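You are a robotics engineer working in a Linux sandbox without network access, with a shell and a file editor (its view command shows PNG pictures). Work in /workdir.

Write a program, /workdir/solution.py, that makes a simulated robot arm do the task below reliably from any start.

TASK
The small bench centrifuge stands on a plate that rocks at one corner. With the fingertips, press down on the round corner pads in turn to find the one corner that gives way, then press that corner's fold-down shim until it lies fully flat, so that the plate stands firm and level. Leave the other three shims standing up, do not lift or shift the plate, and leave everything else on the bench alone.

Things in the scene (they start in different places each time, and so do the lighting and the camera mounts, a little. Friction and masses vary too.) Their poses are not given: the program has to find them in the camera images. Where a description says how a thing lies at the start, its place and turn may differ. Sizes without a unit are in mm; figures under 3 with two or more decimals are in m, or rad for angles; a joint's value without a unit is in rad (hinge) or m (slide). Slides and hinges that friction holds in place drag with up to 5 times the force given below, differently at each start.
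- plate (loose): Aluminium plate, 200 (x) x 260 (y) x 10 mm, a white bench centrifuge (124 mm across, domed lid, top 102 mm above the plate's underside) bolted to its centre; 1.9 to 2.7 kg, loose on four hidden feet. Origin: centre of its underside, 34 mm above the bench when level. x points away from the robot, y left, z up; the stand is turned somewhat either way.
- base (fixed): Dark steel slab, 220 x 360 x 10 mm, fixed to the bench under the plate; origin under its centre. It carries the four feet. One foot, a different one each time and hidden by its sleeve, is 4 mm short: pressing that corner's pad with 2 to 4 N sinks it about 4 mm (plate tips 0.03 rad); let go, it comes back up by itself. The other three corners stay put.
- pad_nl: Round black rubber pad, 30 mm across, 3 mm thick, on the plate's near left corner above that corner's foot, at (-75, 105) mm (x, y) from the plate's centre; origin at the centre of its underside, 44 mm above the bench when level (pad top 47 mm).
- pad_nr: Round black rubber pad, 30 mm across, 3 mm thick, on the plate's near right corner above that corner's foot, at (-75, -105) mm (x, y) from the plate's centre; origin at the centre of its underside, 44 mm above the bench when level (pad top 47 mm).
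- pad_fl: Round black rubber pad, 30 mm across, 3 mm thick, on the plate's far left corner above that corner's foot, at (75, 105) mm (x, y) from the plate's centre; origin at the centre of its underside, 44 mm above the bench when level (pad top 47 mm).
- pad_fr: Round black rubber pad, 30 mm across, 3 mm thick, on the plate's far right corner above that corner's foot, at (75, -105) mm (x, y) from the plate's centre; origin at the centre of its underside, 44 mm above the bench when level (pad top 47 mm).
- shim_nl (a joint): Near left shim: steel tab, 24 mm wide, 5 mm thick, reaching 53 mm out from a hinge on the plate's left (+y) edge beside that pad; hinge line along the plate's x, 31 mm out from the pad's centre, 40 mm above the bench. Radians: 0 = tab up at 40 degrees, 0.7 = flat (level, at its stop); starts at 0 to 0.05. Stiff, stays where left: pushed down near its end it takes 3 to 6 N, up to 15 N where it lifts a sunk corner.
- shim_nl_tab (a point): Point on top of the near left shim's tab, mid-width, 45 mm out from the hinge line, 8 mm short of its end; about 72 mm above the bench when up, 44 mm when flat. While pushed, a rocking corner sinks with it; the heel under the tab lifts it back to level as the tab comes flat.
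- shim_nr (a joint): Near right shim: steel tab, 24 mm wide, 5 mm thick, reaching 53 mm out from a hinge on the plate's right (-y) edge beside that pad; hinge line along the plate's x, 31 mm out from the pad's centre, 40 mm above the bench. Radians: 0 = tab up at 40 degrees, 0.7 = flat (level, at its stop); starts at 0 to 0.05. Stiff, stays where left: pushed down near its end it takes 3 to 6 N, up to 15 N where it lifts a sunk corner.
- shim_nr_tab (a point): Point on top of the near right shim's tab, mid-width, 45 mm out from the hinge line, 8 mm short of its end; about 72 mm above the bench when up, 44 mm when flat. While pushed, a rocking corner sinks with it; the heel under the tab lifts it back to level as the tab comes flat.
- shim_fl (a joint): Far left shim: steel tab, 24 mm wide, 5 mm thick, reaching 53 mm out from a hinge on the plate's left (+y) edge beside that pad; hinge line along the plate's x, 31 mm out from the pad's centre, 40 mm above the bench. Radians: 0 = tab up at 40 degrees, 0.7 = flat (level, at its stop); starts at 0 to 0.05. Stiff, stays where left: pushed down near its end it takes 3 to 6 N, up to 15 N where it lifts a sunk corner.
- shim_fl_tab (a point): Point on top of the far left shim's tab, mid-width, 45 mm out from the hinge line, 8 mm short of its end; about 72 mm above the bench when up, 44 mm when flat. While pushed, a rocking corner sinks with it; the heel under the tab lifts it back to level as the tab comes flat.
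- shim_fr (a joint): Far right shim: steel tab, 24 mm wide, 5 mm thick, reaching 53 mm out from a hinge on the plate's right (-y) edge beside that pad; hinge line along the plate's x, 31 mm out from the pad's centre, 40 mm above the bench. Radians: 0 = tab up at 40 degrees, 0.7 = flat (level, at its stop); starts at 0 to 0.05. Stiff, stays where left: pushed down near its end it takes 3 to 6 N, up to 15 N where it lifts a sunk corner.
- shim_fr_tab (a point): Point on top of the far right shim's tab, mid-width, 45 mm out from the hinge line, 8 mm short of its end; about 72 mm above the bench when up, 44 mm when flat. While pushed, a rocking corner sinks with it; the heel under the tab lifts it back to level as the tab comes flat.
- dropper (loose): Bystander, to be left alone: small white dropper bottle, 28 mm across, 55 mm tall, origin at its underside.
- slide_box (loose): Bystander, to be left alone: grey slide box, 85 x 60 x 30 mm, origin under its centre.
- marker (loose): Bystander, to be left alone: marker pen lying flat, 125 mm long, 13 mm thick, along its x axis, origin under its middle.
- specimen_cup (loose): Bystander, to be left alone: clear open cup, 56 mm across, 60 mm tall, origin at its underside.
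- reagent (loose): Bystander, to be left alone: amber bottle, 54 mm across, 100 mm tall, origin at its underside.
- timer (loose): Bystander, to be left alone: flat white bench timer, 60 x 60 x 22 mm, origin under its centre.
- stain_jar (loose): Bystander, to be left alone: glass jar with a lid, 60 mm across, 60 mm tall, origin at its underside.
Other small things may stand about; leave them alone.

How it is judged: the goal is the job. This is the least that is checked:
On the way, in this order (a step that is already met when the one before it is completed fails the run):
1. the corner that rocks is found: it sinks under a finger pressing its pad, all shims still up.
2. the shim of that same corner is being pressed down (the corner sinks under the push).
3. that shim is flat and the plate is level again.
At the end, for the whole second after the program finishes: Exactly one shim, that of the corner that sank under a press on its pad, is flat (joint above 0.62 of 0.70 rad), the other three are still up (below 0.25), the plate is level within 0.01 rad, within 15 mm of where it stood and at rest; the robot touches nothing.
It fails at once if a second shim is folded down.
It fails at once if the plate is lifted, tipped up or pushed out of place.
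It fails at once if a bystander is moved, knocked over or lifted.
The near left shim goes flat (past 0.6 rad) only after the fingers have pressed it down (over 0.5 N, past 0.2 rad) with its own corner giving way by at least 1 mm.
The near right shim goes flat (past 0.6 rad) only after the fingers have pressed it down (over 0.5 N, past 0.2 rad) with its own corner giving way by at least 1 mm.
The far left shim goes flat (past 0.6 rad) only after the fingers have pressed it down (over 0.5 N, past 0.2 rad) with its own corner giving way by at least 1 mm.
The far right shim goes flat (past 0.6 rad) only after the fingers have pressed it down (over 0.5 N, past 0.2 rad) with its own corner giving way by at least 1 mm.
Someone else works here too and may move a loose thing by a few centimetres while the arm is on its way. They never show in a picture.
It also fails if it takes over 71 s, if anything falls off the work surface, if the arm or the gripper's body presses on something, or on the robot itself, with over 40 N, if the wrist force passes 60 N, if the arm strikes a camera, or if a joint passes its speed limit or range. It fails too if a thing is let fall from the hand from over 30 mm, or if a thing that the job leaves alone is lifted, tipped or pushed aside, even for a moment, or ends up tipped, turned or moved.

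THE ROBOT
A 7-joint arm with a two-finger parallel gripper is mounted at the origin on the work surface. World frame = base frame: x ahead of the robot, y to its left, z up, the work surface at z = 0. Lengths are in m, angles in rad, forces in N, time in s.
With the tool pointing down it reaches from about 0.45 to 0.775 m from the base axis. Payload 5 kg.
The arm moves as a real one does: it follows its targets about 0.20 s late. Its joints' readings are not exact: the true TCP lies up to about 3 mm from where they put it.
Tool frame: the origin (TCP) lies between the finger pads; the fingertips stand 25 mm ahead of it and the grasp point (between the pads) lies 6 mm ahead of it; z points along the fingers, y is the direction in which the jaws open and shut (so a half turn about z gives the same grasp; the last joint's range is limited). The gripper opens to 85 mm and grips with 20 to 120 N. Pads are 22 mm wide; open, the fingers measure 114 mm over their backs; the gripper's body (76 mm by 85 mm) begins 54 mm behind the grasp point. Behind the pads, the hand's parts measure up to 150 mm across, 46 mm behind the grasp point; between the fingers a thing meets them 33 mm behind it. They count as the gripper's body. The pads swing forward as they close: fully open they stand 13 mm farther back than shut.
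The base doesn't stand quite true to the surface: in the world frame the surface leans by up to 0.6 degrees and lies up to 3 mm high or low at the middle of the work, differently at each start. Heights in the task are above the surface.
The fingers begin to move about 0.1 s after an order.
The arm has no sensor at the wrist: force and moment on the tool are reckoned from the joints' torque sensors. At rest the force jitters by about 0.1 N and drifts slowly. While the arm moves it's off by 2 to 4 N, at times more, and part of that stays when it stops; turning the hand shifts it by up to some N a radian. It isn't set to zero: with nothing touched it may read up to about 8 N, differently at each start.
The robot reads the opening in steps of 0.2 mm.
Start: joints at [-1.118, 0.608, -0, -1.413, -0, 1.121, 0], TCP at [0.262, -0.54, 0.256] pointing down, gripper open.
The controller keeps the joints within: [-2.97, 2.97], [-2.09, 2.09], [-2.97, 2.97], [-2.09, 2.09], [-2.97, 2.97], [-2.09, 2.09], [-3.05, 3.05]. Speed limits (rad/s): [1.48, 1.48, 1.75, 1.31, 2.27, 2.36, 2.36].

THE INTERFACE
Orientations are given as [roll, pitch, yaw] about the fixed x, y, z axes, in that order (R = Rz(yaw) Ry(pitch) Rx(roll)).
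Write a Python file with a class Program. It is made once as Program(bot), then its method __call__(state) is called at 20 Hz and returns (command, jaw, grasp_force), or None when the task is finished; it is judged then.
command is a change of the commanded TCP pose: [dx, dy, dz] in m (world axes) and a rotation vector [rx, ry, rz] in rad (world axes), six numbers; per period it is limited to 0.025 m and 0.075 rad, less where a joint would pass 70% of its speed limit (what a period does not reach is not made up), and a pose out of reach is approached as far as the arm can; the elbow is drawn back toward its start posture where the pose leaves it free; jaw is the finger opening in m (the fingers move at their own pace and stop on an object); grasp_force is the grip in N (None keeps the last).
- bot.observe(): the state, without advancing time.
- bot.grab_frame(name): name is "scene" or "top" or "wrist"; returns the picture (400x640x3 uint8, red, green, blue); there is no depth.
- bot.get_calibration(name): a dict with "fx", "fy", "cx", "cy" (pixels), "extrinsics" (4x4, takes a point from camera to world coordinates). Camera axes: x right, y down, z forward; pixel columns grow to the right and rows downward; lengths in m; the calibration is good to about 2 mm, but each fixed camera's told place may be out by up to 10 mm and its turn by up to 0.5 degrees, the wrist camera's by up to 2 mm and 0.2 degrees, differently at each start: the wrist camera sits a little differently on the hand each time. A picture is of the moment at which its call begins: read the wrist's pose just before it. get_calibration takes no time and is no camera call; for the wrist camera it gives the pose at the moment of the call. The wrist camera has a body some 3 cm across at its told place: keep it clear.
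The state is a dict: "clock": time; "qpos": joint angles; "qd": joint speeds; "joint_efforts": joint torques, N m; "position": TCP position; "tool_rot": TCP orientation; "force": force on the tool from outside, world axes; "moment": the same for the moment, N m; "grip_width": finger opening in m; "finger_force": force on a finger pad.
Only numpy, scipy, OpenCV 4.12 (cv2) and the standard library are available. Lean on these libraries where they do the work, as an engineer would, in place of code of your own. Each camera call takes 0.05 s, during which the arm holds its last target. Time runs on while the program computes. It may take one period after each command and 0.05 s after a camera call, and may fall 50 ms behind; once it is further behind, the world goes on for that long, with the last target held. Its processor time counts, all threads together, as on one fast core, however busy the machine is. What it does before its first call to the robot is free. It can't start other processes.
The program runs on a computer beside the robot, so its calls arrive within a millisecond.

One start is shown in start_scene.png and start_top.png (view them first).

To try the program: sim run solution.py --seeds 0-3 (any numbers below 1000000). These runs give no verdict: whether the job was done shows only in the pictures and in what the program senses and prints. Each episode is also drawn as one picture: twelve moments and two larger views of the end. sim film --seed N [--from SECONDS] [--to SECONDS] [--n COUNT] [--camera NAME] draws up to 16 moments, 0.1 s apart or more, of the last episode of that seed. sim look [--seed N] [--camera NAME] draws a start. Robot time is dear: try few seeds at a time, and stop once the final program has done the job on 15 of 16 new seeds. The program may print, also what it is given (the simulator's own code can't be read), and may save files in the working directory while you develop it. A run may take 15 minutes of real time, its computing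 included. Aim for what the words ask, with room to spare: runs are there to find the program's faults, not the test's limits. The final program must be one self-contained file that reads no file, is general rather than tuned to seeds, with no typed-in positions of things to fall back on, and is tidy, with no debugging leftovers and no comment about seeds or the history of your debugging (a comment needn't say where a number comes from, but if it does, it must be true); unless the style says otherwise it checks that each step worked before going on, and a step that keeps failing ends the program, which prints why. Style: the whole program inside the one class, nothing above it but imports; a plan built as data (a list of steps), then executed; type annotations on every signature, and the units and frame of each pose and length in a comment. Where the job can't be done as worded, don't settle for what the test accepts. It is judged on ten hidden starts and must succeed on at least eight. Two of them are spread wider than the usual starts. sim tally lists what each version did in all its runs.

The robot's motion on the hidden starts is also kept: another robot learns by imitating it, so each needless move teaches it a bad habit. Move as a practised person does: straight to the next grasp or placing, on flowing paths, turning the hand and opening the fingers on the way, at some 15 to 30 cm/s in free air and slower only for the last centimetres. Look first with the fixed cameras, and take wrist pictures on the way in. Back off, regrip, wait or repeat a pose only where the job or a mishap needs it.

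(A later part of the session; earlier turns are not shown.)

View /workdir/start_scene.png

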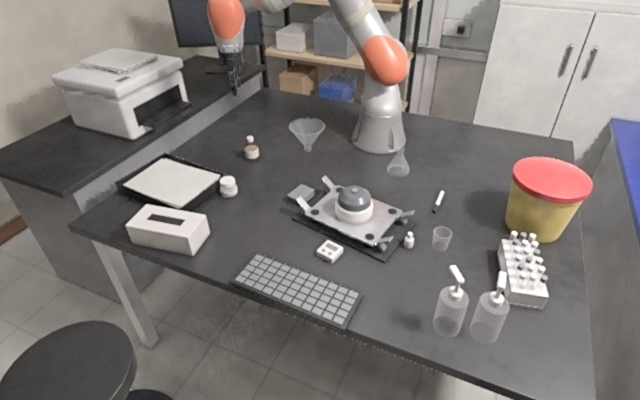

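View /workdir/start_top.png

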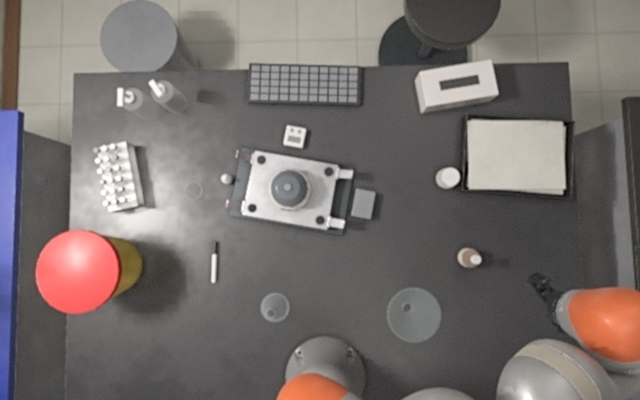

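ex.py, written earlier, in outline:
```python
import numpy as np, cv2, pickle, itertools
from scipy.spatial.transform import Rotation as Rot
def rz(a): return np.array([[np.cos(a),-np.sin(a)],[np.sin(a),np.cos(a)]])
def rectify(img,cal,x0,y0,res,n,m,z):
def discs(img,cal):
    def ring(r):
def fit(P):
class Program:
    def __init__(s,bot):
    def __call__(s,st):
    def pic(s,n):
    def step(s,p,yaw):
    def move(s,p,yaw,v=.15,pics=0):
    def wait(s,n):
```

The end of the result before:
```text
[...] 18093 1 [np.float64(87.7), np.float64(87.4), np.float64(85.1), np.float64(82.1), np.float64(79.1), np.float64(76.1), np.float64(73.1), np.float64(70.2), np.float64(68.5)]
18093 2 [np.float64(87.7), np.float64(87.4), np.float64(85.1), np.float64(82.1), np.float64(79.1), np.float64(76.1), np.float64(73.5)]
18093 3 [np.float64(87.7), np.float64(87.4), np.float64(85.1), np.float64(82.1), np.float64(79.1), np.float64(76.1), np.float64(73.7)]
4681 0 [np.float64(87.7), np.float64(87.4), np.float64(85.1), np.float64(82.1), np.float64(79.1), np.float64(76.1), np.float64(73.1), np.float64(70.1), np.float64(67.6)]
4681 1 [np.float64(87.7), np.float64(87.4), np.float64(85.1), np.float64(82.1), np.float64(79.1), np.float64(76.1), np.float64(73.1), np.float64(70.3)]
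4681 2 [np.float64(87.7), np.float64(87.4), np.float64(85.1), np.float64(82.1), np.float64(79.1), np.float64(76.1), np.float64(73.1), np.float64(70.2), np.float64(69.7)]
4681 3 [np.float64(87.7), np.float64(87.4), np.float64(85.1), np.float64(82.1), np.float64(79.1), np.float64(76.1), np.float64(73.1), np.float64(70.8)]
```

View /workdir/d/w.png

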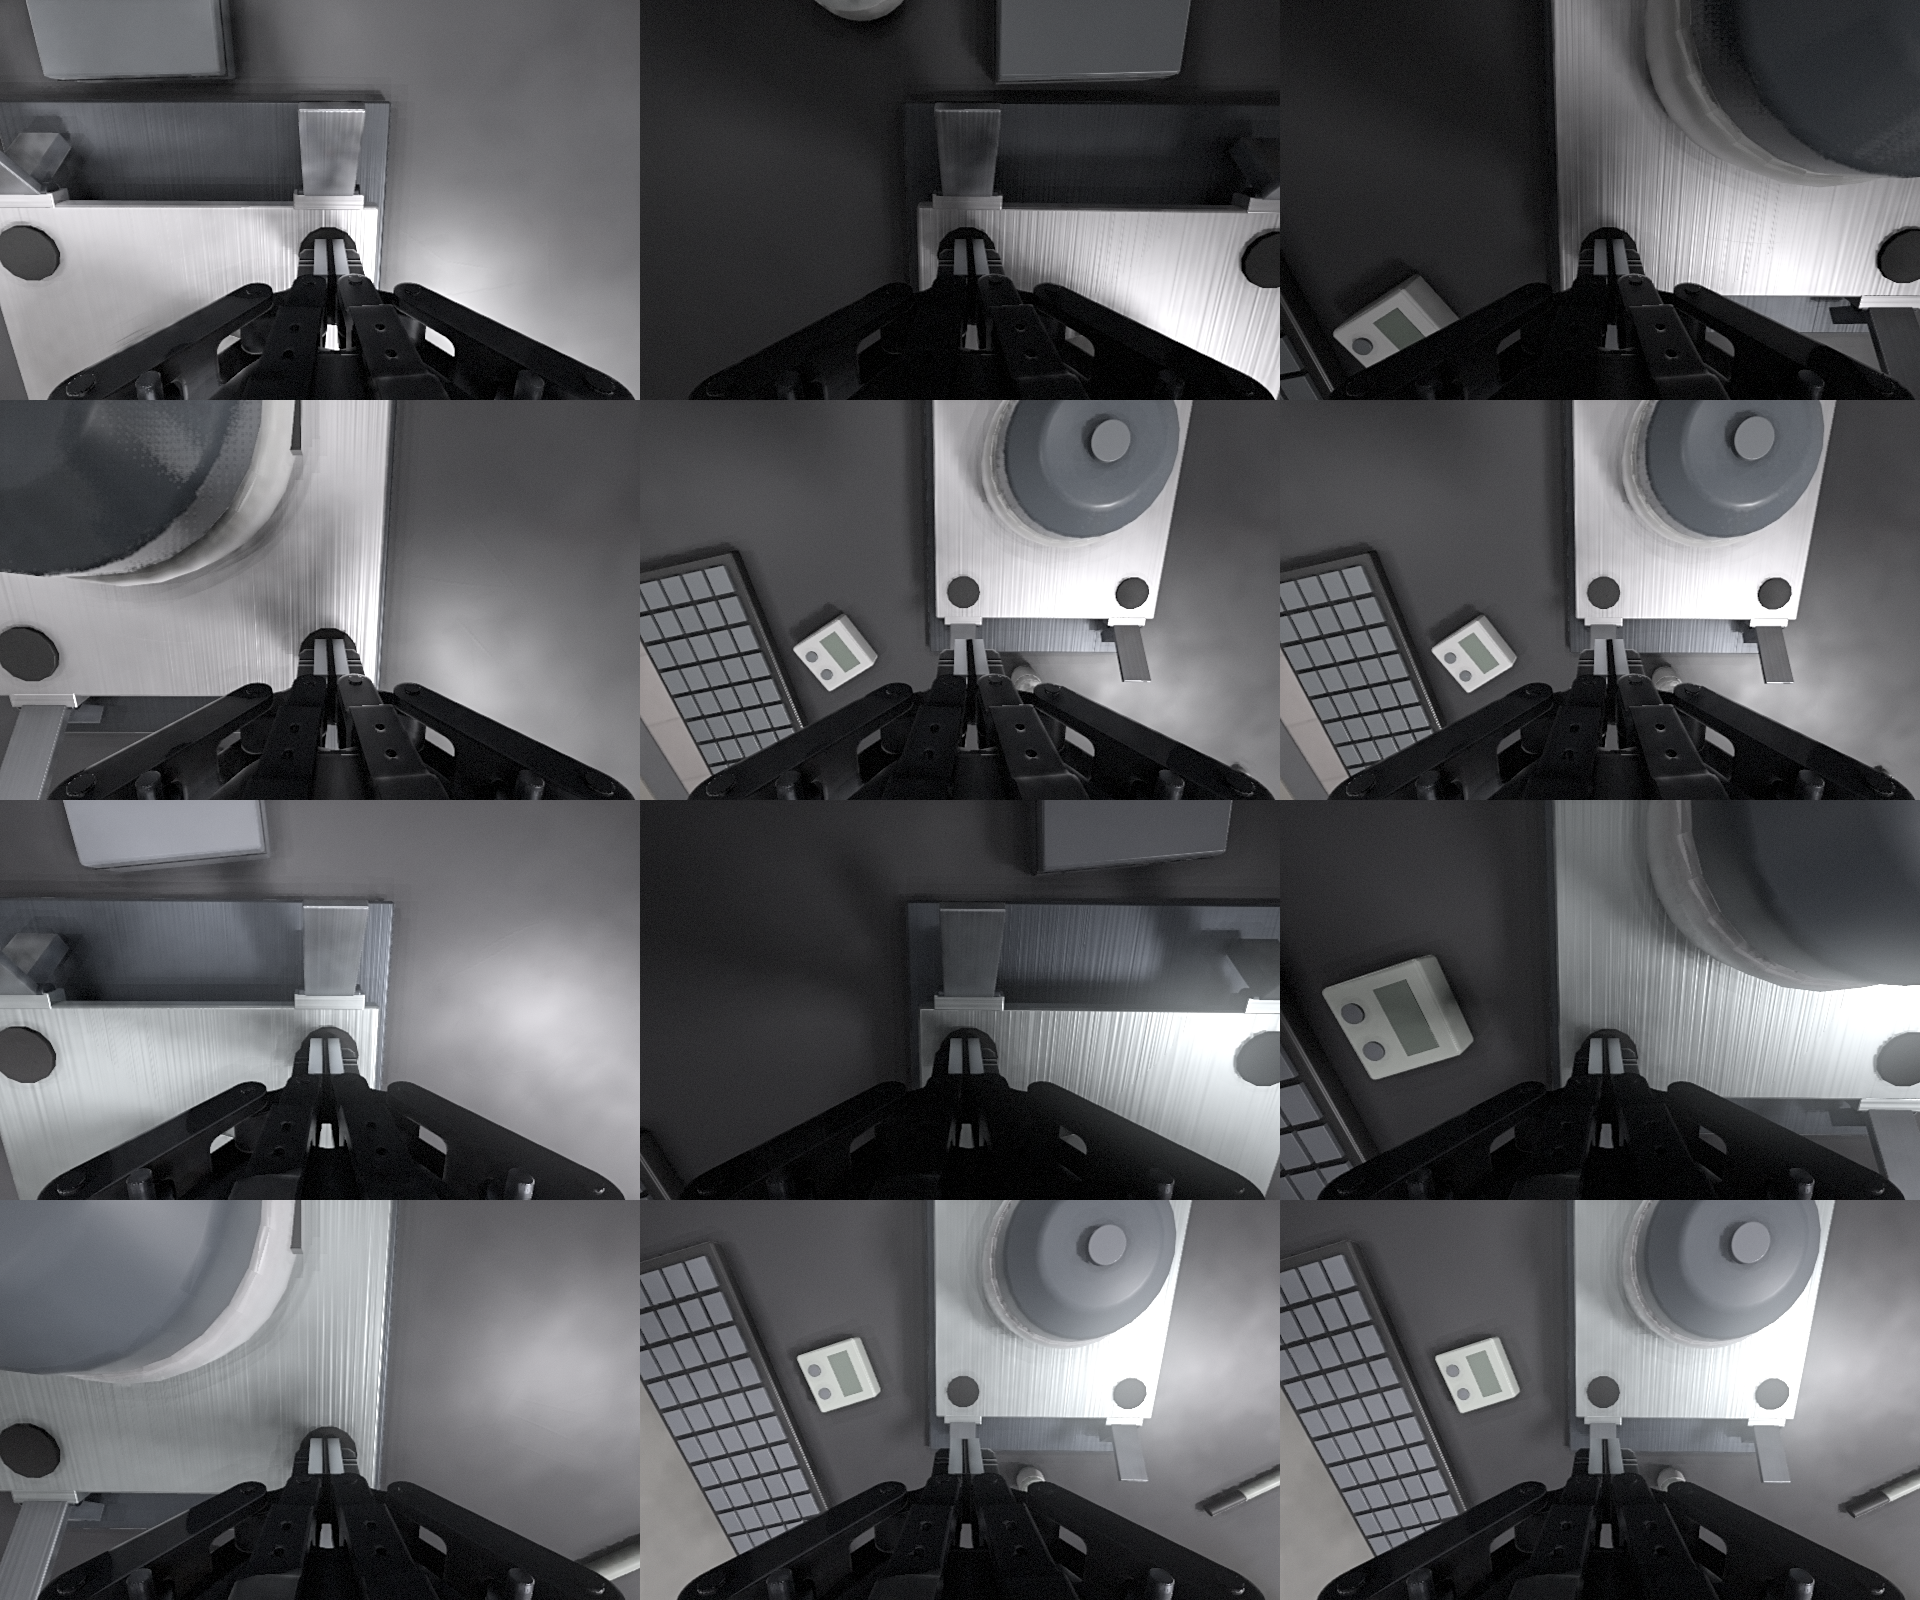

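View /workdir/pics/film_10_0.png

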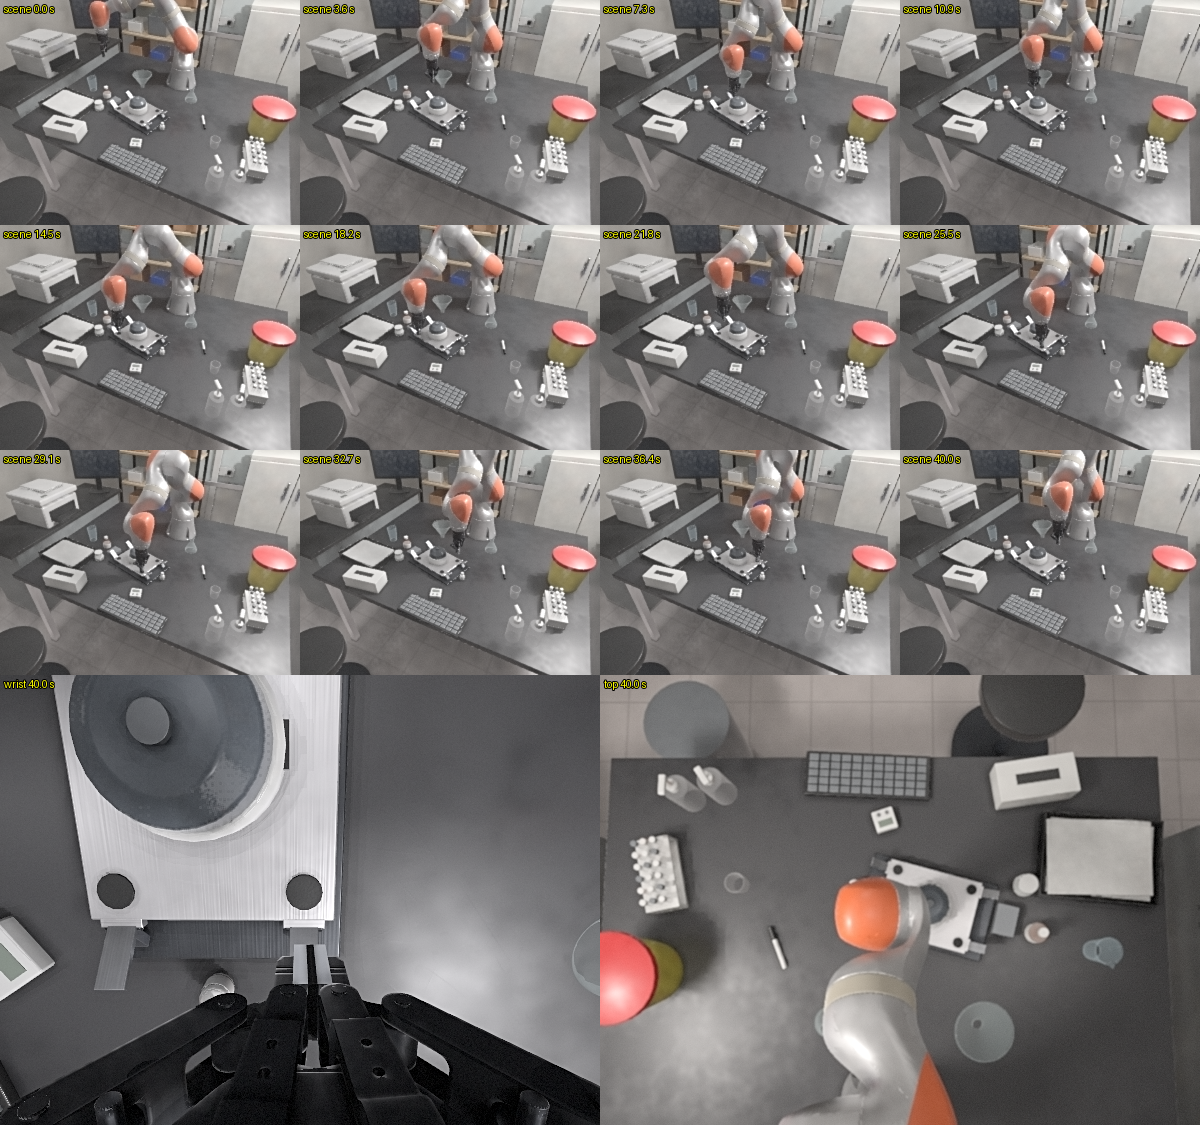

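```bash
cd /workdir; cat > t1.py <<'E'
import pickle,numpy as np,cv2,time
from scipy.spatial.transform import Rotation as Rot
from ex import PADS,rz,discs
np.set_printoptions(precision=2,suppress=True,linewidth=200)
def proj(cal):
    K=np.array([[cal['fx'],0,cal['cx']],[0,cal['fy'],cal['cy']],[0,0,1]])
    return K@np.linalg.inv(cal['extrinsics'])[:3]
def warp(g,P,x0,y0,z,res,size):
    return cv2.warpPerspective(g,P@np.array([[res,0,x0],[0,res,y0],[0,0,z],[0,0,1]]),size,flags=cv2.INTER_LINEAR|cv2.WARP_INVERSE_MAP)
def pads(img,cal,z=.0455):
    g=cv2.cvtColor(img,cv2.COLOR_RGB2GRAY);out=[]
    for p in discs(img,cal):
        for it in range(2):
            w=warp(g,proj(cal),p[0]-.02,p[1]-.02,z,.0005,(81,81)).astype(np.float32)
            pol=cv2.warpPolar(w,(40,48),(40,40),40,cv2.INTER_LINEAR)
            d=np.maximum(np.diff(pol,axis=1)[:,22:38],0)**2
            r=(d*np.arange(22.5,38)).sum(1)/d.sum(1)*.0005
            a=np.arange(48)*2*np.pi/48;A=np.c_[np.cos(a),np.sin(a),np.ones(48)]
            s=np.linalg.lstsq(A,r,rcond=None)[0];p=p+s[:2]
        out.append(np.r_[p,s[2],np.std(r-A@s)])
    return np.array(out)
def tilt(A,B,T,k):
    def hp(i):
        g=cv2.cvtColor(i,cv2.COLOR_RGB2GRAY).astype(np.float32)
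        d=cv2.GaussianBlur(g,(0,0),1.)-cv2.GaussianBlur(g,(0,0),2.5);return np.tanh(d/8)
    a,b=hp(A[4]),hp(B[4]);res=.0007;pad=PADS[k]
    x0,y0=-.104,(-.134 if pad[1]<0 else .03);size=(298,150)
    X,Y=np.meshgrid(x0+res*np.arange(size[0]),y0+res*np.arange(size[1]))
    m=(Y<pad[1]-.013)|((abs(X-pad[0])>.028)&(Y<pad[1]+.01))
    m&=np.hypot(X,Y)>.095
    Pa,Pb=proj(A[3])@T,proj(B[3])@T
    one=np.ones((400,640),np.uint8);one[:,:8]=0;one[:,-8:]=0;one[:8]=0
    m&=warp(one,Pb,x0,y0,.044,res,size)>0
    ra=warp(a,Pa,x0,y0,.044,res,size)
    piv=np.r_[pad[0],-pad[1],.01];ax=np.r_[-pad[0],pad[1],0]*np.sign(pad[0]*pad[1]);ax/=np.linalg.norm(ax)
    if np.cross(ax,np.r_[pad,0])[2]>0:ax=-ax
    sc=[];ts=np.arange(-.012,.046,.003)
    for t in ts:
        M=np.eye(4);M[:3,:3]=Rot.from_rotvec(ax*t).as_matrix();M[:3,3]=piv-M[:3,:3]@piv
        rb=warp(b,Pb@M,x0,y0,.044,res,size);sc.append(np.corrcoef(ra[m],rb[m])[0,1])
    return ts[np.argmax(sc)],np.array(sc),np.hstack([ra*m,rb*m])
ims=[]
for f in ('18093','4681'):
  L,P=pickle.load(open(f'd/e{f}.pkl','rb'))
  for k in range(4):
    for p in P:
      if p[1]=='wrist' and p[0]==f'go{k}':
        q=pads(p[4],p[3])
        if len(q)==2:
            d=np.linalg.norm(q[0,:2]-q[1,:2]);C=p[3]['extrinsics'][:3,3];z=C[2]-(C[2]-.0455)*.15/d
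            xy=C[:2]+(q[:,:2]-C[:2])*.15/d
            print(k,p[2]['position']*1e3,xy.ravel()*1e3,q[:,2:].ravel()*1e3,'tcp touch %.1f'%(z*1e3+26.5))
    v=xy[0]-xy[1];v*=np.sign(v[0]);yaw=np.arctan2(v[1],v[0]);c=xy.mean(0)-rz(yaw)@[0,PADS[k][1]]
    T=np.eye(4);T[:2,:2]=rz(yaw);T[:2,3]=c;T[2,3]=z-.0455
    W=[p for p in P if p[1]=='wrist' and p[0]==f'press{k}']
    for ia,ib in((1,-1),(4,-1),(4,-2)):
        t0=time.time();t,sc,im=tilt(W[ia],W[ib],T,k);print('   tilt',f,k,'%.1f %.1f: %.3f'%(W[ia][2]['position'][2]*1e3,W[ib][2]['position'][2]*1e3,t),sc,round(time.time()-t0,3))
    ims.append(im)
cv2.imwrite('d/w.png',np.vstack(ims)*127+128)
E
python3 t1.py
```

```text
0 [ 324.29 -417.71  236.28] [ 491.18 -449.87  515.49 -301.86] [15.62  1.61 15.5   0.37] tcp touch 148.6
0 [ 428.94 -209.13  201.99] [ 570.95 -241.92  426.72 -200.72] [15.01  0.19 14.79  0.29] tcp touch 73.4
0 [ 434.86 -197.2   200.04] [ 570.87 -241.82  426.68 -200.48] [15.01  0.18 14.72  0.16] tcp touch 73.6
0 [ 434.81 -197.14  196.36] [ 570.83 -241.85  426.62 -200.59] [15.    0.17 14.76  0.17] tcp touch 73.6
0 [ 432.63 -198.29  161.92] [ 570.65 -241.69  426.43 -200.46] [15.15  0.21 14.85  0.23] tcp touch 73.4
   tilt 18093 0 87.4 72.6: 0.003 [0.56 0.66 0.75 0.82 0.88 0.9  0.9  0.87 0.82 0.75 0.67 0.56 0.46 0.39 0.32 0.24 0.17 0.11 0.06 0.03] 0.035
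   tilt 18093 0 79.1 72.6: 0.003 [0.57 0.68 0.78 0.86 0.91 0.93 0.91 0.87 0.81 0.73 0.64 0.53 0.43 0.36 0.28 0.2  0.13 0.08 0.03 0.  ] 0.028
   tilt 18093 0 79.1 73.1: -0.000 [ 0.7   0.8   0.88  0.93  0.95  0.94  0.9   0.83  0.73  0.63  0.52  0.44  0.36  0.26  0.16  0.1   0.05  0.02 -0.01 -0.03] 0.03
1 [ 434.71 -202.64  199.44] [ 570.85 -241.87  426.62 -200.67] [15.08  0.2  14.81  0.34] tcp touch 73.5
1 [ 484.85 -216.82  200.16] [ 570.94 -241.62  426.75 -200.3 ] [14.94  0.19 14.81  0.28] tcp touch 73.4
1 [ 547.17 -234.25  200.1 ] [ 571.13 -241.28  426.94 -199.94] [14.85  0.23 14.91  0.28] tcp touch 73.3
1 [ 570.85 -240.82  199.98] [ 571.24 -241.22  427.04 -199.91] [14.82  0.27 14.96  0.28] tcp touch 73.4
1 [ 571.46 -241.01  196.39] [ 571.3  -241.14  427.09 -199.88] [14.83  0.22 14.93  0.3 ] tcp touch 73.3
1 [ 571.52 -241.08  161.94] [ 571.07 -241.01  426.85 -199.76] [14.88  0.17 15.1   0.33] tcp touch 73.3
   tilt 18093 1 87.4 68.5: 0.021 [-0.    0.04  0.09  0.18  0.27  0.39  0.51  0.64  0.76  0.85  0.9   0.91  0.88  0.81  0.7   0.59  0.46  0.34  0.24  0.14] 0.029
   tilt 18093 1 79.1 68.5: 0.021 [-0.02  0.02  0.07  0.15  0.24  0.36  0.49  0.62  0.74  0.84  0.9   0.92  0.89  0.82  0.71  0.58  0.45  0.32  0.21  0.11] 0.029
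   tilt 18093 1 79.1 70.2: 0.012 [ 0.09  0.18  0.29  0.41  0.55  0.68  0.79  0.88  0.92  0.92  0.87  0.78  0.66  0.53  0.4   0.28  0.17  0.09  0.03 -0.02] 0.029
2 [ 572.61 -235.38  199.45] [ 571.27 -240.95  427.03 -199.81] [14.78  0.17 14.95  0.33] tcp touch 73.3
2 [ 584.06 -195.13  199.99] [ 571.07 -241.07  426.89 -199.7 ] [14.82  0.25 14.98  0.25] tcp touch 73.3
2 [627.6  -39.26 199.99] [627.95 -39.11 483.74   2.17] [14.77  0.2  14.84  0.31] tcp touch 74.4
2 [627.85 -38.84 196.4 ] [627.98 -39.   483.74   2.17] [14.73  0.15 14.76  0.26] tcp touch 74.3
2 [628.25 -38.89 161.94] [627.84 -38.99 483.61   2.23] [14.83  0.16 14.97  0.38] tcp touch 74.3
   tilt 18093 2 87.4 73.5: -0.000 [ 0.6   0.73  0.84  0.9   0.93  0.91  0.83  0.73  0.6   0.46  0.32  0.2   0.09  0.01 -0.05 -0.09 -0.11 -0.11 -0.09 -0.07] 0.028
   tilt 18093 2 79.1 73.5: -0.000 [ 0.54  0.68  0.81  0.89  0.94  0.93  0.87  0.77  0.64  0.49  0.34  0.21  0.1   0.01 -0.06 -0.1  -0.12 -0.12 -0.11 -0.08] 0.028
   tilt 18093 2 79.1 76.1: -0.000 [ 0.6   0.74  0.84  0.91  0.94  0.91  0.84  0.73  0.61  0.46  0.32  0.2   0.1   0.02 -0.04 -0.07 -0.08 -0.08 -0.07 -0.05] 0.028
3 [620.83 -36.85 199.41] [627.88 -39.22 483.66   2.04] [14.74  0.22 14.7   0.3 ] tcp touch 74.3
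3 [571.02 -22.69 200.11] [627.75 -39.48 483.52   1.71] [14.81  0.2  14.67  0.26] tcp touch 74.4
3 [508.62  -5.19 200.12] [627.58 -39.94 483.36   1.3 ] [14.91  0.19 14.68  0.18] tcp touch 74.7
3 [484.58   1.38 200.01] [627.57 -40.2  483.35   1.03] [14.97  0.21 14.71  0.2 ] tcp touch 75.0
3 [484.13   1.51 196.36] [627.56 -40.19 483.34   1.05] [15.02  0.22 14.73  0.19] tcp touch 74.9
3 [484.22   1.36 161.95] [627.31 -40.06 483.08   1.16] [15.09  0.22 14.83  0.23] tcp touch 74.7
   tilt 18093 3 87.4 73.7: 0.003 [0.77 0.81 0.85 0.88 0.89 0.9  0.88 0.85 0.82 0.77 0.72 0.67 0.62 0.58 0.54 0.5  0.47 0.45 0.43 0.41] 0.049
   tilt 18093 3 79.1 73.7: -0.000 [0.8  0.86 0.9  0.93 0.94 0.94 0.92 0.89 0.85 0.8  0.75 0.7  0.65 0.6  0.56 0.52 0.49 0.47 0.45 0.43] 0.048
   tilt 18093 3 79.1 76.1: -0.000 [0.83 0.88 0.92 0.95 0.96 0.96 0.94 0.91 0.87 0.82 0.77 0.73 0.68 0.63 0.59 0.56 0.53 0.5  0.48 0.46] 0.053
0 [438.24 -95.27 202.6 ] [ 596.51 -138.21  454.38  -90.27] [14.84  0.2  14.76  0.15] tcp touch 71.0
0 [446.54 -74.   200.02] [ 596.35 -138.37  454.21  -90.46] [14.86  0.18 14.78  0.16] tcp touch 70.9
0 [446.98 -74.4  196.36] [ 596.35 -138.39  454.19  -90.53] [14.83  0.2  14.78  0.17] tcp touch 70.9
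0 [449.76 -79.57 162.  ] [ 596.3  -138.27  454.12  -90.49] [14.91  0.2  14.87  0.21] tcp touch 70.9
   tilt 4681 0 87.4 67.6: 0.018 [0.15 0.21 0.27 0.35 0.44 0.53 0.62 0.7  0.78 0.83 0.85 0.85 0.82 0.76 0.69 0.59 0.47 0.35 0.24 0.16] 0.045
   tilt 4681 0 79.1 67.6: 0.021 [0.11 0.15 0.21 0.29 0.37 0.47 0.57 0.67 0.75 0.81 0.85 0.86 0.84 0.79 0.72 0.62 0.51 0.39 0.28 0.18] 0.045
   tilt 4681 0 79.1 70.1: 0.009 [ 0.33  0.44  0.55  0.66  0.77  0.85  0.9   0.93  0.92  0.87  0.8   0.7   0.59  0.46  0.34  0.23  0.13  0.06  0.   -0.05] 0.045
1 [463.03 -93.45 199.47] [ 596.32 -138.29  454.18  -90.37] [14.8   0.19 14.8   0.15] tcp touch 71.0
1 [ 515.79 -110.45  200.18] [ 596.3  -138.    454.18  -90.01] [14.72  0.12 14.81  0.23] tcp touch 71.2
1 [ 577.87 -130.62  200.09] [ 596.55 -137.66  454.44  -89.65] [14.71  0.15 14.89  0.41] tcp touch 71.4
1 [ 596.95 -136.86  199.99] [ 596.69 -137.67  454.58  -89.65] [14.72  0.13 14.81  0.37] tcp touch 71.9
1 [ 597.55 -137.07  196.39] [ 596.74 -137.69  454.62  -89.71] [14.74  0.17 14.8   0.32] tcp touch 71.9
1 [ 597.64 -137.34  161.95] [ 596.62 -137.6   454.5   -89.62] [14.83  0.16 14.96  0.44] tcp touch 71.9
   tilt 4681 1 87.4 70.3: 0.003 [ 0.33  0.52  0.71  0.85  0.93  0.94  0.87  0.74  0.57  0.39  0.21  0.06 -0.06 -0.13 -0.16 -0.16 -0.13 -0.08 -0.03  0.01] 0.053
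   tilt 4681 1 79.1 70.3: 0.003 [ 0.29  0.49  0.68  0.84  0.93  0.95  0.89  0.76  0.59  0.4   0.21  0.05 -0.07 -0.14 -0.17 -0.16 -0.13 -0.08 -0.03  0.02] 0.052
   tilt 4681 1 79.1 73.1: -0.000 [ 0.47  0.66  0.82  0.92  0.95  0.91  0.79  0.63  0.45  0.27  0.11 -0.02 -0.11 -0.15 -0.16 -0.14 -0.1  -0.05 -0.    0.04] 0.051
2 [ 599.02 -132.22  199.41] [ 596.71 -137.49  454.61  -89.47] [14.7   0.16 14.82  0.31] tcp touch 72.0
2 [612.06 -92.5  200.01] [ 596.61 -137.24  454.38  -89.59] [14.71  0.12 15.07  0.45] tcp touch 71.6
2 [661.73  61.57 199.99] [662.46  61.94 520.33 109.89] [14.55  0.14 14.66  0.37] tcp touch 70.9
2 [662.01  61.97 196.41] [662.5   61.92 520.36 109.85] [14.59  0.14 14.66  0.31] tcp touch 71.0
2 [662.49  61.76 162.03] [662.44  61.94 520.33 109.95] [14.67  0.14 14.86  0.42] tcp touch 70.9
   tilt 4681 2 87.4 69.7: -0.000 [0.52 0.66 0.79 0.88 0.93 0.92 0.86 0.76 0.63 0.49 0.36 0.24 0.14 0.07 0.04 0.03 0.04 0.07 0.1  0.14] 0.053
   tilt 4681 2 79.1 69.7: -0.000 [0.5  0.64 0.78 0.88 0.93 0.93 0.88 0.77 0.64 0.49 0.35 0.23 0.13 0.06 0.03 0.03 0.05 0.08 0.12 0.16] 0.053
   tilt 4681 2 79.1 70.2: -0.000 [0.58 0.72 0.84 0.92 0.94 0.9  0.82 0.69 0.55 0.41 0.27 0.16 0.09 0.04 0.03 0.04 0.07 0.11 0.15 0.19] 0.057
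3 [654.69  63.83 199.43] [662.45  61.87 520.3  109.77] [14.54  0.14 14.66  0.35] tcp touch 70.8
3 [602.38  81.14 200.1 ] [662.19  61.58 520.05 109.48] [14.52  0.12 14.68  0.26] tcp touch 70.7
3 [540.1  101.25 200.11] [662.07  61.15 519.91 109.  ] [14.65  0.18 14.6   0.16] tcp touch 70.5
3 [520.64 107.27 200.02] [662.22  60.91 520.05 108.75] [14.68  0.2  14.63  0.17] tcp touch 70.5
3 [520.23 107.49 196.37] [662.17  60.91 520.03 108.8 ] [14.68  0.17 14.62  0.16] tcp touch 70.5
3 [520.46 107.96 161.97] [661.98  60.97 519.8  108.79] [14.72  0.21 14.68  0.18] tcp touch 70.4
   tilt 4681 3 87.4 70.8: 0.003 [0.78 0.82 0.84 0.86 0.87 0.88 0.87 0.85 0.83 0.79 0.75 0.71 0.67 0.62 0.57 0.53 0.49 0.45 0.41 0.38] 0.047
   tilt 4681 3 79.1 70.8: -0.000 [0.83 0.87 0.89 0.91 0.92 0.92 0.91 0.89 0.86 0.82 0.77 0.72 0.67 0.62 0.58 0.53 0.49 0.45 0.41 0.37] 0.038
   tilt 4681 3 79.1 73.1: -0.000 [0.84 0.88 0.91 0.93 0.94 0.94 0.93 0.91 0.88 0.84 0.8  0.75 0.7  0.66 0.61 0.56 0.52 0.48 0.44 0.41] 0.036
[ WARN:0@2.536] global loadsave.cpp:1063 imwrite_ Unsupported depth image for selected encoder is fallbacked to CV_8U.
```

```bash
cd /workdir; cat > solution.py <<'E'
from itertools import permutations
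from typing import Any, Callable, Generator, Optional

import cv2
import numpy as np
from scipy.interpolate import BSpline
from scipy.spatial.transform import Rotation


class Program:
    """Finds the plate's rocking corner by pressing the pads, then folds that corner's shim.

    Lengths are in m, angles in rad, forces in N, times in s. Frames:
      world: the robot's base frame.
      stand: origin on the bench under the plate's centre, axes along the plate's.
    The shut fingers point down, with the jaw axis along the plate's x, which keeps
    the wide side of the hand away from the centrifuge at every corner.
    """

    Motion = Generator[np.ndarray, None, Any]  # yields one six-number command per period
    Step = tuple[str, Callable[..., Motion], tuple]  # name, action, arguments
    View = tuple[np.ndarray, np.ndarray]  # grey picture, 3x4 projection from world m to pixels

    # The stand (m, stand frame).
    PADS = {"near right": np.array([-0.075, -0.105]), "far right": np.array([0.075, -0.105]),
            "far left": np.array([0.075, 0.105]), "near left": np.array([-0.075, 0.105])}
    PAD_RADIUS = 0.015
    PAD_SPACING = 0.150  # between the two pads of one side
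    PAD_TOP = 0.047
    PAD_MIDDLE = 0.0455
    PLATE_TOP = 0.044
    FOOT_BOTTOM = 0.010
    HINGE_OUT = 0.031  # outward from the pad's centre
    HINGE_HEIGHT = 0.040
    TAB_END = np.array([0.053, 0.004])  # top edge of a flat tab's end from its hinge: out, up
    TAB_RAISED = 0.70  # rad above level

    # The hand.
    TIP_AHEAD = 0.025  # m, fingertips ahead of the TCP
    TIP_INSET = 0.008  # m, fingertips' centre inward of the tab's end
    HAND_OUTLINE = np.array([(-18, -30), (18, -30), (34, -16), (36, 12), (84, 12), (320, 125),
                             (320, 200), (-340, 200), (-320, 125), (-84, 12), (-36, 12),
                             (-34, -16)], np.float32)  # wrist picture, pixels from the fingertips

    # Motion (speeds in m/s, heights in m above the bench).
    PERIOD = 0.05
    ACCELERATION = 0.6  # m/s^2
    TRAVEL_SPEED = 0.25
    HOP_SPEED = 0.16  # hops run along the arm's reach, where the elbow limits the speed
    FOLD_SPEED = 0.035
    TOUCH_SPEED = 0.004  # arm and plate are stiff, so hard stops are met slowly
    SEAT_SPEED = 0.003
    SURVEY_HEIGHT = 0.21  # from here the wrist camera sees past the fingers to the pad below
    CROSS_HEIGHT = 0.15  # clear of the centrifuge
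    HOP_HEIGHT = 0.09  # clear of the raised tabs
    TOUCH_MARGIN = 0.004  # m above a pad at which the slow press begins

    # Sensing.
    STOP_FORCE = 6.0  # sudden rise that marks a hard stop
    HOLD_FORCE = 6.0
    SEAT_FORCE = 18.0  # most that is put on a tab
    BUMP_FORCE = 15.0  # in free air
    STIFFNESS = 33e3  # N per m of commanded travel against a hard stop
    FIRM_TILT = 0.007  # rad; a firm corner's plate tips less than this
    ROCK_TILT = 0.012  # rad; a rocking corner's plate tips more than this
    ATTEMPTS = 3

    def __init__(self, bot: Any) -> None:
        cv2.setNumThreads(1)
        self.bot = bot
        self.state = bot.observe()
        # Commanded fingertip pose: world x, y, z (m) and the hand's yaw (rad).
        self.target = np.append(self._tip(), self.state["tool_rot"][2])
        self.stand = np.eye(4)  # stand frame to world, m
        self.height_known = False  # whether the wrist camera has measured the stand's height
        self.height_error = 0.0  # m, felt minus seen height of a level pad
        self.corner: Optional[str] = None  # the corner the hand was last sent to
        self.rocking: Optional[str] = None
        self.sunk_height = 0.0  # m, world z of the fingertips on the fully sunk pad
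        self.plan: list[Program.Step] = [
            ("locate the plate", self._locate, ()),
            *[(f"press the {name} pad", self._probe, (name,)) for name in self.PADS],
            ("fold the shim", self._fold, ()),
            ("withdraw", self._withdraw, ()),
        ]
        self.commands = self._execute()

    def __call__(self, state: dict) -> Optional[tuple[np.ndarray, float, None]]:
        self.state = state
        command = next(self.commands, None)
        return None if command is None else (command, 0.0, None)

    def _execute(self) -> Motion:
        """Runs the plan. A step returns None when it worked, else what went wrong."""
        for name, action, arguments in self.plan:
            for _ in range(self.ATTEMPTS):
                fault = yield from action(*arguments)
                if fault is None:
                    break
                print(f"{name}: {fault}")
            else:
                print(f"Stopping: could not {name}: {fault}")
                if self.corner is not None:
                    yield from self._withdraw()
                return
        print(f"Done: the {self.rocking} corner rocked and its shim is flat.")

    # ------------------------------------------------------------------ steps

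    def _locate(self) -> Motion:
        """Finds the pads' rectangle with a fixed camera."""
        model = np.array(list(self.PADS.values()))
        for camera in ("top", "scene"):
            discs = self._dark_discs(self._view(camera), np.array([0.6, 0.0]), 0.45)
            for near, far in permutations(discs, 2):
                if far[0] < near[0] or abs(np.linalg.norm(far - near) - self.PAD_SPACING) > 0.01:
                    continue
                for side in (model[[0, 1]], model[[3, 2]]):
                    self._fit_stand(side, np.array([near, far]))
                    pads = np.array([self._world(*pad, 0.0)[:2] for pad in model])
                    gaps = np.linalg.norm(pads[:, None] - discs, axis=2)
                    seen = gaps.min(axis=1) < 0.012
                    if seen.sum() >= 3:
                        self._fit_stand(model[seen], discs[gaps.argmin(axis=1)[seen]])
                        return None
        yield from self._hold(2)
        return "the pads are not in the fixed cameras' pictures"

    def _probe(self, corner: str) -> Motion:
        """Presses one pad to its hard stop and sees whether the plate tipped."""
        if self.rocking is not None:
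            return None
        fault = yield from self._go_to_pad(corner)
        if fault:
            return fault
        level = self._world(*self.PADS[corner], self.PAD_TOP)[2] + self.height_error
        before, forces = None, []
        while len(forces) < 4 or self._force() - np.median(forces[-8:]) < self.STOP_FORCE:
            if self._tip()[2] < level - 0.009:
                return "the fingers met nothing firm"
            forces.append(self._force())
            if before is None and self._tip()[2] < level + 0.008:
                before = self._view("wrist")
            yield self._lower(self.TOUCH_SPEED)
        stop = self._tip()[2]
        yield self._command(np.array([*self.target[:2], stop - self.HOLD_FORCE / self.STIFFNESS / 2,
                                      self.target[3]]))
        yield from self._hold(2)
        if before is None:
            return "the fingers met something above the pad"
        tilt, match = self._tilt(before, self._view("wrist"), corner)
        print(f"{corner}: the plate tips {tilt:.3f} rad under the press")
        if match < 0.5 or self.FIRM_TILT < tilt < self.ROCK_TILT:
            return "the pictures leave it unclear whether the corner gave way"
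        if tilt >= self.ROCK_TILT:
            self.rocking, self.sunk_height = corner, stop
        else:
            self.height_error += stop - level
        return None

    def _fold(self) -> Motion:
        """Leads the rocking corner's tab along its arc and seats it on its stop."""
        if self.rocking is None:
            yield from self._hold(1)
            return "no corner gave way"
        flat = self.sunk_height + 0.0005  # world z; a flat tab lies just above the sunk pad
        start = self._on_tab(self.TAB_RAISED, flat) + [0, 0, 0.004]
        here = self.target[:3]
        route = [here, [*here[:2], start[2] + 0.012], start + [0, 0, 0.016], start]
        fault = yield from self._travel(route, self.HOP_SPEED, self.FOLD_SPEED)
        if fault:
            return fault
        unloaded = self._force()
        arc = np.array([self._on_tab(angle, flat) for angle in np.linspace(0, self.TAB_RAISED, 20)])
        while self._force() - unloaded < self.SEAT_FORCE:
            if self._tip()[2] < flat - 0.002:
                return "the tab's stop was not met"
            left = self.target[2] - flat - 0.002
            z = self.target[2] - self.PERIOD * np.clip(left / 0.2, self.SEAT_SPEED, self.FOLD_SPEED)
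            x, y = (np.interp(z, arc[:, 2], arc[:, axis]) for axis in (0, 1))
            yield self._command(np.array([x, y, z, self.target[3]]))
        short = self._tip()[2] - flat
        yield self._command(np.array([*self.target[:2], self._tip()[2], self.target[3]]))
        if short > 0.002:
            return f"the tab stopped {short * 1000:.0f} mm short of flat"
        return None

    def _withdraw(self) -> Motion:
        """Lifts the hand clear of the stand."""
        here = self.target[:3]
        clear = np.array([*here[:2], max(here[2] + 0.01, self.CROSS_HEIGHT)])
        yield from self._travel([here, (here + clear) / 2, clear], self.HOP_SPEED, 0.0)
        yield from self._hold(4)
        return None if self._tip()[2] > clear[2] - 0.02 else "the hand did not rise"

    # ----------------------------------------------------------------- motion

    def _go_to_pad(self, corner: str) -> Motion:
        """Brings the fingertips to just above a pad, refining its place on the way."""
        pad, here = self.PADS[corner], self.target[:3]
        goal = self._world(*pad, self.PAD_TOP + self.TOUCH_MARGIN + self.height_error)
        if self.corner is None:
            route = [here, self._world(*pad, self.SURVEY_HEIGHT),
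                     self._world(*pad, self.CROSS_HEIGHT), goal]
            speed = self.TRAVEL_SPEED
        else:
            if corner == self.corner:
                height, speed = self.SURVEY_HEIGHT + 0.05, self.TRAVEL_SPEED
            elif self.PADS[self.corner][1] == pad[1]:
                height, speed = self.HOP_HEIGHT, self.HOP_SPEED
            else:
                height, speed = self.CROSS_HEIGHT, self.TRAVEL_SPEED
            above = self._world(*pad, height)
            route = [here, [*here[:2], above[2]], above, goal]
        self.corner = corner
        return (yield from self._travel(route, speed, self.TOUCH_SPEED, corner))

    def _travel(self, route: list, speed: float, end_speed: float,
                watch: Optional[str] = None) -> Motion:
        """Moves the fingertips along a spline whose control points are `route` (world, m).

        With `watch`, the wrist camera looks at that corner's side of the plate whenever
        more of its pads come into view, and the correction is blended into the path.
        """
        knots = np.r_[0, 0, np.linspace(0, 1, len(route) - 1), 1, 1]
        path = BSpline(knots, np.array(route), 2)(np.linspace(0, 1, 200))
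        along = np.r_[0, np.cumsum(np.linalg.norm(np.diff(path, axis=0), axis=1))]
        correction = np.zeros(4)  # still to be made: world x, y, z (m), yaw (rad)
        offset = np.array([0, 0, 0, self.target[3]])  # made so far, with the starting yaw
        if watch:
            correction[3] = self._hand_yaw() - self.target[3]
        done, pace, pads_seen, since_look, forces = 0.0, 0.0, 0, 0, []
        while done < along[-1]:
            left = along[-1] - done
            if watch and left > 0.02 and since_look > 2 and self._pads_in_view(watch) > pads_seen:
                old = np.append(self._world(*self.PADS[watch], 0.0), self._hand_yaw())
                pads_seen, since_look = max(pads_seen, self._look(watch)), 0
                correction += np.append(self._world(*self.PADS[watch], 0.0), self._hand_yaw()) - old
            if watch and not self.height_known and left < 0.03:
                return "the wrist camera did not find the pads"
            forces.append(self.state["force"])
            if len(forces) > 10 and np.linalg.norm(forces[-1] - forces[-6]) > self.BUMP_FORCE \
                    and self.state["force"][2] > forces[-6][2]:
                yield self._command(np.append(self._tip() + [0, 0, 0.005], self.target[3]))
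                return "the hand bumped into something"
            braking = np.sqrt(end_speed ** 2 + self.ACCELERATION * left)
            pace = min(speed, pace + self.ACCELERATION * self.PERIOD, braking)
            step = min(pace * self.PERIOD, left)
            share = step / max(left - min(0.1, left / 2), step)
            offset, correction = offset + share * correction, (1 - share) * correction
            done, since_look = done + step + 1e-9, since_look + 1
            point = [np.interp(done, along, path[:, axis]) for axis in range(3)]
            yield self._command(np.append(point, 0.0) + offset)
        return None

    def _command(self, target: np.ndarray) -> np.ndarray:
        """The command that takes the fingertips to `target` (world x, y, z in m, yaw in rad)."""
        change, self.target = target - self.target, target
        return np.array([*change[:3], 0.0, 0.0, change[3]])

    def _lower(self, speed: float) -> np.ndarray:
        return self._command(self.target - [0, 0, speed * self.PERIOD, 0])

    def _hold(self, periods: int) -> Motion:
        for _ in range(periods):
            yield np.zeros(6)

    # --------------------------------------------------------------- geometry

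    def _tip(self) -> np.ndarray:
        """Measured fingertip position (world, m)."""
        return self.state["position"] - np.array([0, 0, self.TIP_AHEAD])

    def _force(self) -> float:
        """Upward force on the hand, with the sensor's offset (N)."""
        return float(self.state["force"][2])

    def _world(self, x: float, y: float, z: float) -> np.ndarray:
        """A stand-frame point in the world frame (m)."""
        return (self.stand @ [x, y, z, 1.0])[:3]

    def _hand_yaw(self) -> float:
        """World yaw (rad) that lays the jaw axis along the plate's x, camera on the right."""
        return float(np.arctan2(self.stand[1, 0], self.stand[0, 0]) - np.pi / 2)

    def _on_tab(self, angle: float, flat: float) -> np.ndarray:
        """Fingertip place (world, m) on the rocking corner's tab when it stands `angle` rad up.

        `flat` is the world z (m) of the tab's top when it lies flat.
        """
        x, y = self.PADS[self.rocking]
        out, up = Rotation.from_euler("z", angle).apply([*self.TAB_END, 0.0])[:2]
        place = self._world(x, y + np.sign(y) * (self.HINGE_OUT + out - self.TIP_INSET), 0.0)
        return np.array([*place[:2], flat + up - self.TAB_END[1]])

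    def _fit_stand(self, model: np.ndarray, seen: np.ndarray) -> None:
        """Fits the stand's place and turn to pad centres (x, y in m: stand frame, world)."""
        if len(model) > 1:
            a, b = model - model.mean(axis=0), seen - seen.mean(axis=0)
            yaw = np.arctan2(np.sum(a[:, 0] * b[:, 1] - a[:, 1] * b[:, 0]), np.sum(a * b))
            self.stand[:3, :3] = Rotation.from_euler("z", yaw).as_matrix()
        self.stand[:2, 3] = seen.mean(axis=0) - self.stand[:2, :2] @ model.mean(axis=0)

    # ----------------------------------------------------------------- vision

    def _projection(self, camera: str) -> np.ndarray:
        """3x4 projection from world m to the camera's pixels, as it stands now."""
        c = self.bot.get_calibration(camera)
        lens = np.array([[c["fx"], 0, c["cx"]], [0, c["fy"], c["cy"]], [0, 0, 1]])
        return lens @ np.linalg.inv(c["extrinsics"])[:3]

    def _view(self, camera: str) -> View:
        projection = self._projection(camera)
        return cv2.cvtColor(self.bot.grab_frame(camera), cv2.COLOR_RGB2GRAY), projection

    @staticmethod
    def _pixels(projection: np.ndarray, points: np.ndarray) -> np.ndarray:
        """Pixels of world points (n x 3, m)."""
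        return cv2.perspectiveTransform(points[None], projection)[0]

    @staticmethod
    def _rectify(view: View, origin: np.ndarray, cell: float, size: tuple[int, int]) -> np.ndarray:
        """A level plane as seen from above: `size` cells of `cell` m, from `origin` (x, y, z in m)."""
        picture, projection = view
        plane = np.array([[cell, 0, origin[0]], [0, cell, origin[1]], [0, 0, origin[2]], [0, 0, 1]])
        return cv2.warpPerspective(picture, projection @ plane, size,
                                   flags=cv2.INTER_LINEAR | cv2.WARP_INVERSE_MAP).astype(np.float32)

    def _dark_discs(self, view: View, centre: np.ndarray, reach: float) -> np.ndarray:
        """World x, y (n x 2, m) of pad-sized dark discs within `reach` m of `centre` (world)."""
        cell = 0.002
        origin = np.append(centre - reach, self.stand[2, 3] + self.PAD_MIDDLE)
        plane = cv2.blur(self._rectify(view, origin, cell, (int(2 * reach / cell),) * 2), (3, 3))
        inner, outer = (cv2.circle(np.zeros((21, 21), np.uint8), (10, 10), r, 1) for r in (4, 10))
        disc, surround = cv2.dilate(plane, inner), cv2.erode(plane, outer)
        found = (surround - disc > 0.1 * (surround + 40)).astype(np.uint8)
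        return cv2.connectedComponentsWithStats(found)[3][1:] * cell + origin[:2]

    def _pad_centre(self, view: View, guess: np.ndarray) -> Optional[np.ndarray]:
        """Centre (world x, y in m) of the rim around `guess`; None if it is no pad's rim."""
        cell, rays = 0.0005, 48
        angles = np.arange(rays) * 2 * np.pi / rays
        basis = np.column_stack([np.cos(angles), np.sin(angles), np.ones(rays)])
        for _ in range(2):
            origin = np.append(guess - 40 * cell, self.stand[2, 3] + self.PAD_MIDDLE)
            polar = cv2.warpPolar(self._rectify(view, origin, cell, (81, 81)), (40, rays),
                                  (40, 40), 40, cv2.INTER_LINEAR)
            edge = np.maximum(np.diff(polar, axis=1)[:, 22:38], 1e-3) ** 2
            radii = edge @ np.arange(22.5, 38) / edge.sum(axis=1) * cell
            circle = np.linalg.lstsq(basis, radii, rcond=None)[0]
            guess = guess + circle[:2]
        is_pad = abs(circle[2] - self.PAD_RADIUS) < 0.0015 and np.std(radii - basis @ circle) < 0.0007
        return guess if is_pad else None

    def _side(self, corner: str) -> np.ndarray:
        """The two pads (stand x, y in m) on a corner's side of the plate."""
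        return np.array([pad for pad in self.PADS.values() if pad[1] == self.PADS[corner][1]])

    def _pads_in_view(self, corner: str) -> int:
        """How many pads of a corner's side the wrist camera should now see whole and near."""
        if np.linalg.norm(self._world(*self.PADS[corner], 0.0)[:2] - self._tip()[:2]) > 0.12:
            return 0
        projection = self._projection("wrist")
        hand = self.HAND_OUTLINE + self._pixels(projection, self._tip()[None]).astype(np.float32)
        rim = 0.021 * np.array([(np.cos(a), np.sin(a)) for a in np.arange(8) * np.pi / 4])
        count = 0
        for pad in self._side(corner):
            pixels = self._pixels(projection, np.array([self._world(*p, self.PAD_TOP) for p in pad + rim]))
            count += all(0 < u < 640 and 0 < v < 400 and cv2.pointPolygonTest(hand, (u, v), False) < 0
                         for u, v in pixels)
        return count

    def _look(self, corner: str) -> int:
        """Updates the stand's pose from a wrist picture; returns how many pads were used."""
        eye = self.bot.get_calibration("wrist")["extrinsics"][:3, 3]  # world, m
        view, side = self._view("wrist"), self._side(corner)
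        model, seen = [], []
        for pad in side:
            for disc in self._dark_discs(view, self._world(*pad, 0.0)[:2], 0.07):
                centre = self._pad_centre(view, disc)
                if centre is not None:
                    model.append(pad)
                    seen.append(centre)
                    break
        model, seen = np.array(model), np.array(seen)
        if len(seen) == 2:
            scale = self.PAD_SPACING / np.linalg.norm(seen[0] - seen[1])  # their spacing gives the range
            if abs(scale - 1) > 0.06:
                return 0
            seen = eye[:2] + scale * (seen - eye[:2])
            self.stand[2, 3] += (1 - scale) * (eye[2] - self.stand[2, 3] - self.PAD_MIDDLE)
            self.height_known = True
        if len(seen):
            self._fit_stand(model, seen)
        return len(seen)

    def _tilt(self, before: View, pressed: View, corner: str) -> tuple[float, float]:
        """How far (rad) the plate tipped toward a corner between two wrist views.

        A rocking plate turns about the line through the two neighbouring feet. The turn that
        best aligns the plate's top in the two views is returned, with its correlation.
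        """
        def detail(picture: np.ndarray) -> np.ndarray:
            grey = picture.astype(np.float32)
            band = cv2.GaussianBlur(grey, (0, 0), 1.0) - cv2.GaussianBlur(grey, (0, 0), 2.5)
            return np.tanh(band / 8)

        x, y = self.PADS[corner]
        cell, size = 0.0007, (298, 130)
        origin = np.array([-0.104, -0.134 if y < 0 else 0.03, self.PLATE_TOP])  # stand frame, m
        xs, ys = np.meshgrid(origin[0] + cell * np.arange(size[0]), origin[1] + cell * np.arange(size[1]))
        past_hand = (ys < y - 0.013) | ((abs(xs - x) > 0.028) & (ys < y + 0.010))
        framed = np.pad(np.ones((384, 624), np.uint8), 8)
        usable = (past_hand & (np.hypot(xs, ys) > 0.095)
                  & (self._rectify((framed, pressed[1] @ self.stand), origin, cell, size) > 0))
        reference = self._rectify((detail(before[0]), before[1] @ self.stand), origin, cell, size)[usable]
        picture = detail(pressed[0])
        pivot = np.array([x, -y, self.FOOT_BOTTOM])
        axis = np.array([-x, y, 0.0]) * np.sign(x * y) / np.hypot(x, y)
        tilts, matches = np.arange(-0.003, 0.034, 0.003), []
        for tilt in tilts:
            turn = np.eye(4)
            turn[:3, :3] = Rotation.from_rotvec(axis * tilt).as_matrix()
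            turn[:3, 3] = pivot - turn[:3, :3] @ pivot
            tipped = self._rectify((picture, pressed[1] @ self.stand @ turn), origin, cell, size)
            matches.append(np.corrcoef(reference, tipped[usable])[0, 1])
        best = int(np.argmax(np.nan_to_num(matches)))
        return float(tilts[best]), float(np.nan_to_num(matches[best]))
E
cat > wrap.py <<'E'

import pickle as _pk, time as _t
_Base=Program
class Program(_Base):
    def __init__(s,bot):
        s.log=[];s.pics=[];s.tag='';super().__init__(bot)
    def __call__(s,st):
        r=super().__call__(st)
        s.log.append((s.tag,s.target.copy(),st))
        if r is None:
            n='%d'%(abs(s.log[0][2]['force'][0])*1e4);print('log',n,'stand',s.stand[:3,3].round(4),round(s._hand_yaw()+1.571,2))
            _pk.dump((s.log,s.pics,s.sunk_height),open(f'd/r{n}.pkl','wb'))
        return r
    def _view(s,c):
        v=super()._view(c);s.pics.append((s.tag,c,s.state,v,s.stand.copy()));return v
    def _look(s,c):
        o=s._world(*s.PADS[c],0);e=s._pads_in_view(c);n=super()._look(c);print('  look t=%.2f z=%.3f'%(s.state['clock'],s._tip()[2]),e,n,((s._world(*s.PADS[c],0)-o)*1e3).round(1));return n
    def _tilt(s,a,b,c):
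        r=super()._tilt(a,b,c);print('  match %.2f felt-seen %.1f xyerr'%(r[1],(s._tip()[2]-s._world(0,0,s.PAD_TOP)[2])*1e3),((s._tip()-s._world(*s.PADS[c],0))[:2]*1e3).round(1));return r
    def _probe(s,c):
        s.tag=c;return (yield from super()._probe(c))
    def _fold(s):
        s.tag='fold';r=yield from super()._fold();print('  seat-sunk %.2f'%((s._tip()[2]-s.sunk_height)*1e3));return r
    def _withdraw(s):
        s.tag='out';return (yield from super()._withdraw())
E
python3 - <<'E'
import numpy as np
for x,y in [(-1,-1),(1,-1),(1,1),(-1,1)]:
    print(np.cross(np.array([-x,y,0])*np.sign(x*y),[x,y,0])[2])
E
cat solution.py wrap.py > dev.py; sim run dev.py --seeds 0-1
```

```text
-2
-2
-2
-2
seed 0: ran (15.95 s)
  peaks (forces smoothed over 0.04 s; joint_speed as a share of its limit): {'wrist_N': 24.25, 'joint_speed': 0.4}
  printed:
      look t=1.50 z=0.210 1 1 [-6.9 -4.   0. ]
      look t=2.00 z=0.181 2 2 [-1.4  0.2  1.3]
      match 0.95 felt-seen -0.3 xyerr [ 0. -0.]
    near right: the plate tips 0.000 rad under the press
      look t=4.90 z=0.085 1 2 [-0.1  0.5  0.3]
      match 0.90 felt-seen -4.5 xyerr [ 0.1 -0.2]
    far right: the plate tips 0.018 rad under the press
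      seat-sunk 17.14
    fold the shim: the tab stopped 18 mm short of flat
      seat-sunk -0.49
    Done: the far right corner rocked and its shim is flat.
    log 18093 stand [ 0.5274 -0.1199  0.0016] -0.28
seed 1: ran (12.35 s)
  peaks (forces smoothed over 0.04 s; joint_speed as a share of its limit): {'wrist_N': 24.61, 'joint_speed': 0.4}
  printed:
      look t=2.00 z=0.206 1 1 [  6.4 -18.7   0. ]
      look t=2.40 z=0.189 2 2 [ 0.9  2.2 -1.3]
      match 0.89 felt-seen -2.5 xyerr [-0.1 -0.1]
    near right: the plate tips 0.018 rad under the press
      seat-sunk 18.61
    fold the shim: the tab stopped 20 mm short of flat
      seat-sunk 0.38
    Done: the near right corner rocked and its shim is flat.
    log 4681 stand [ 0.559  -0.0147 -0.0013] -0.33
seed 0 drawn, picture: /workdir/pics/film_12_0.png
seed 1 drawn, picture: /workdir/pics/film_12_1.png
2 run
```

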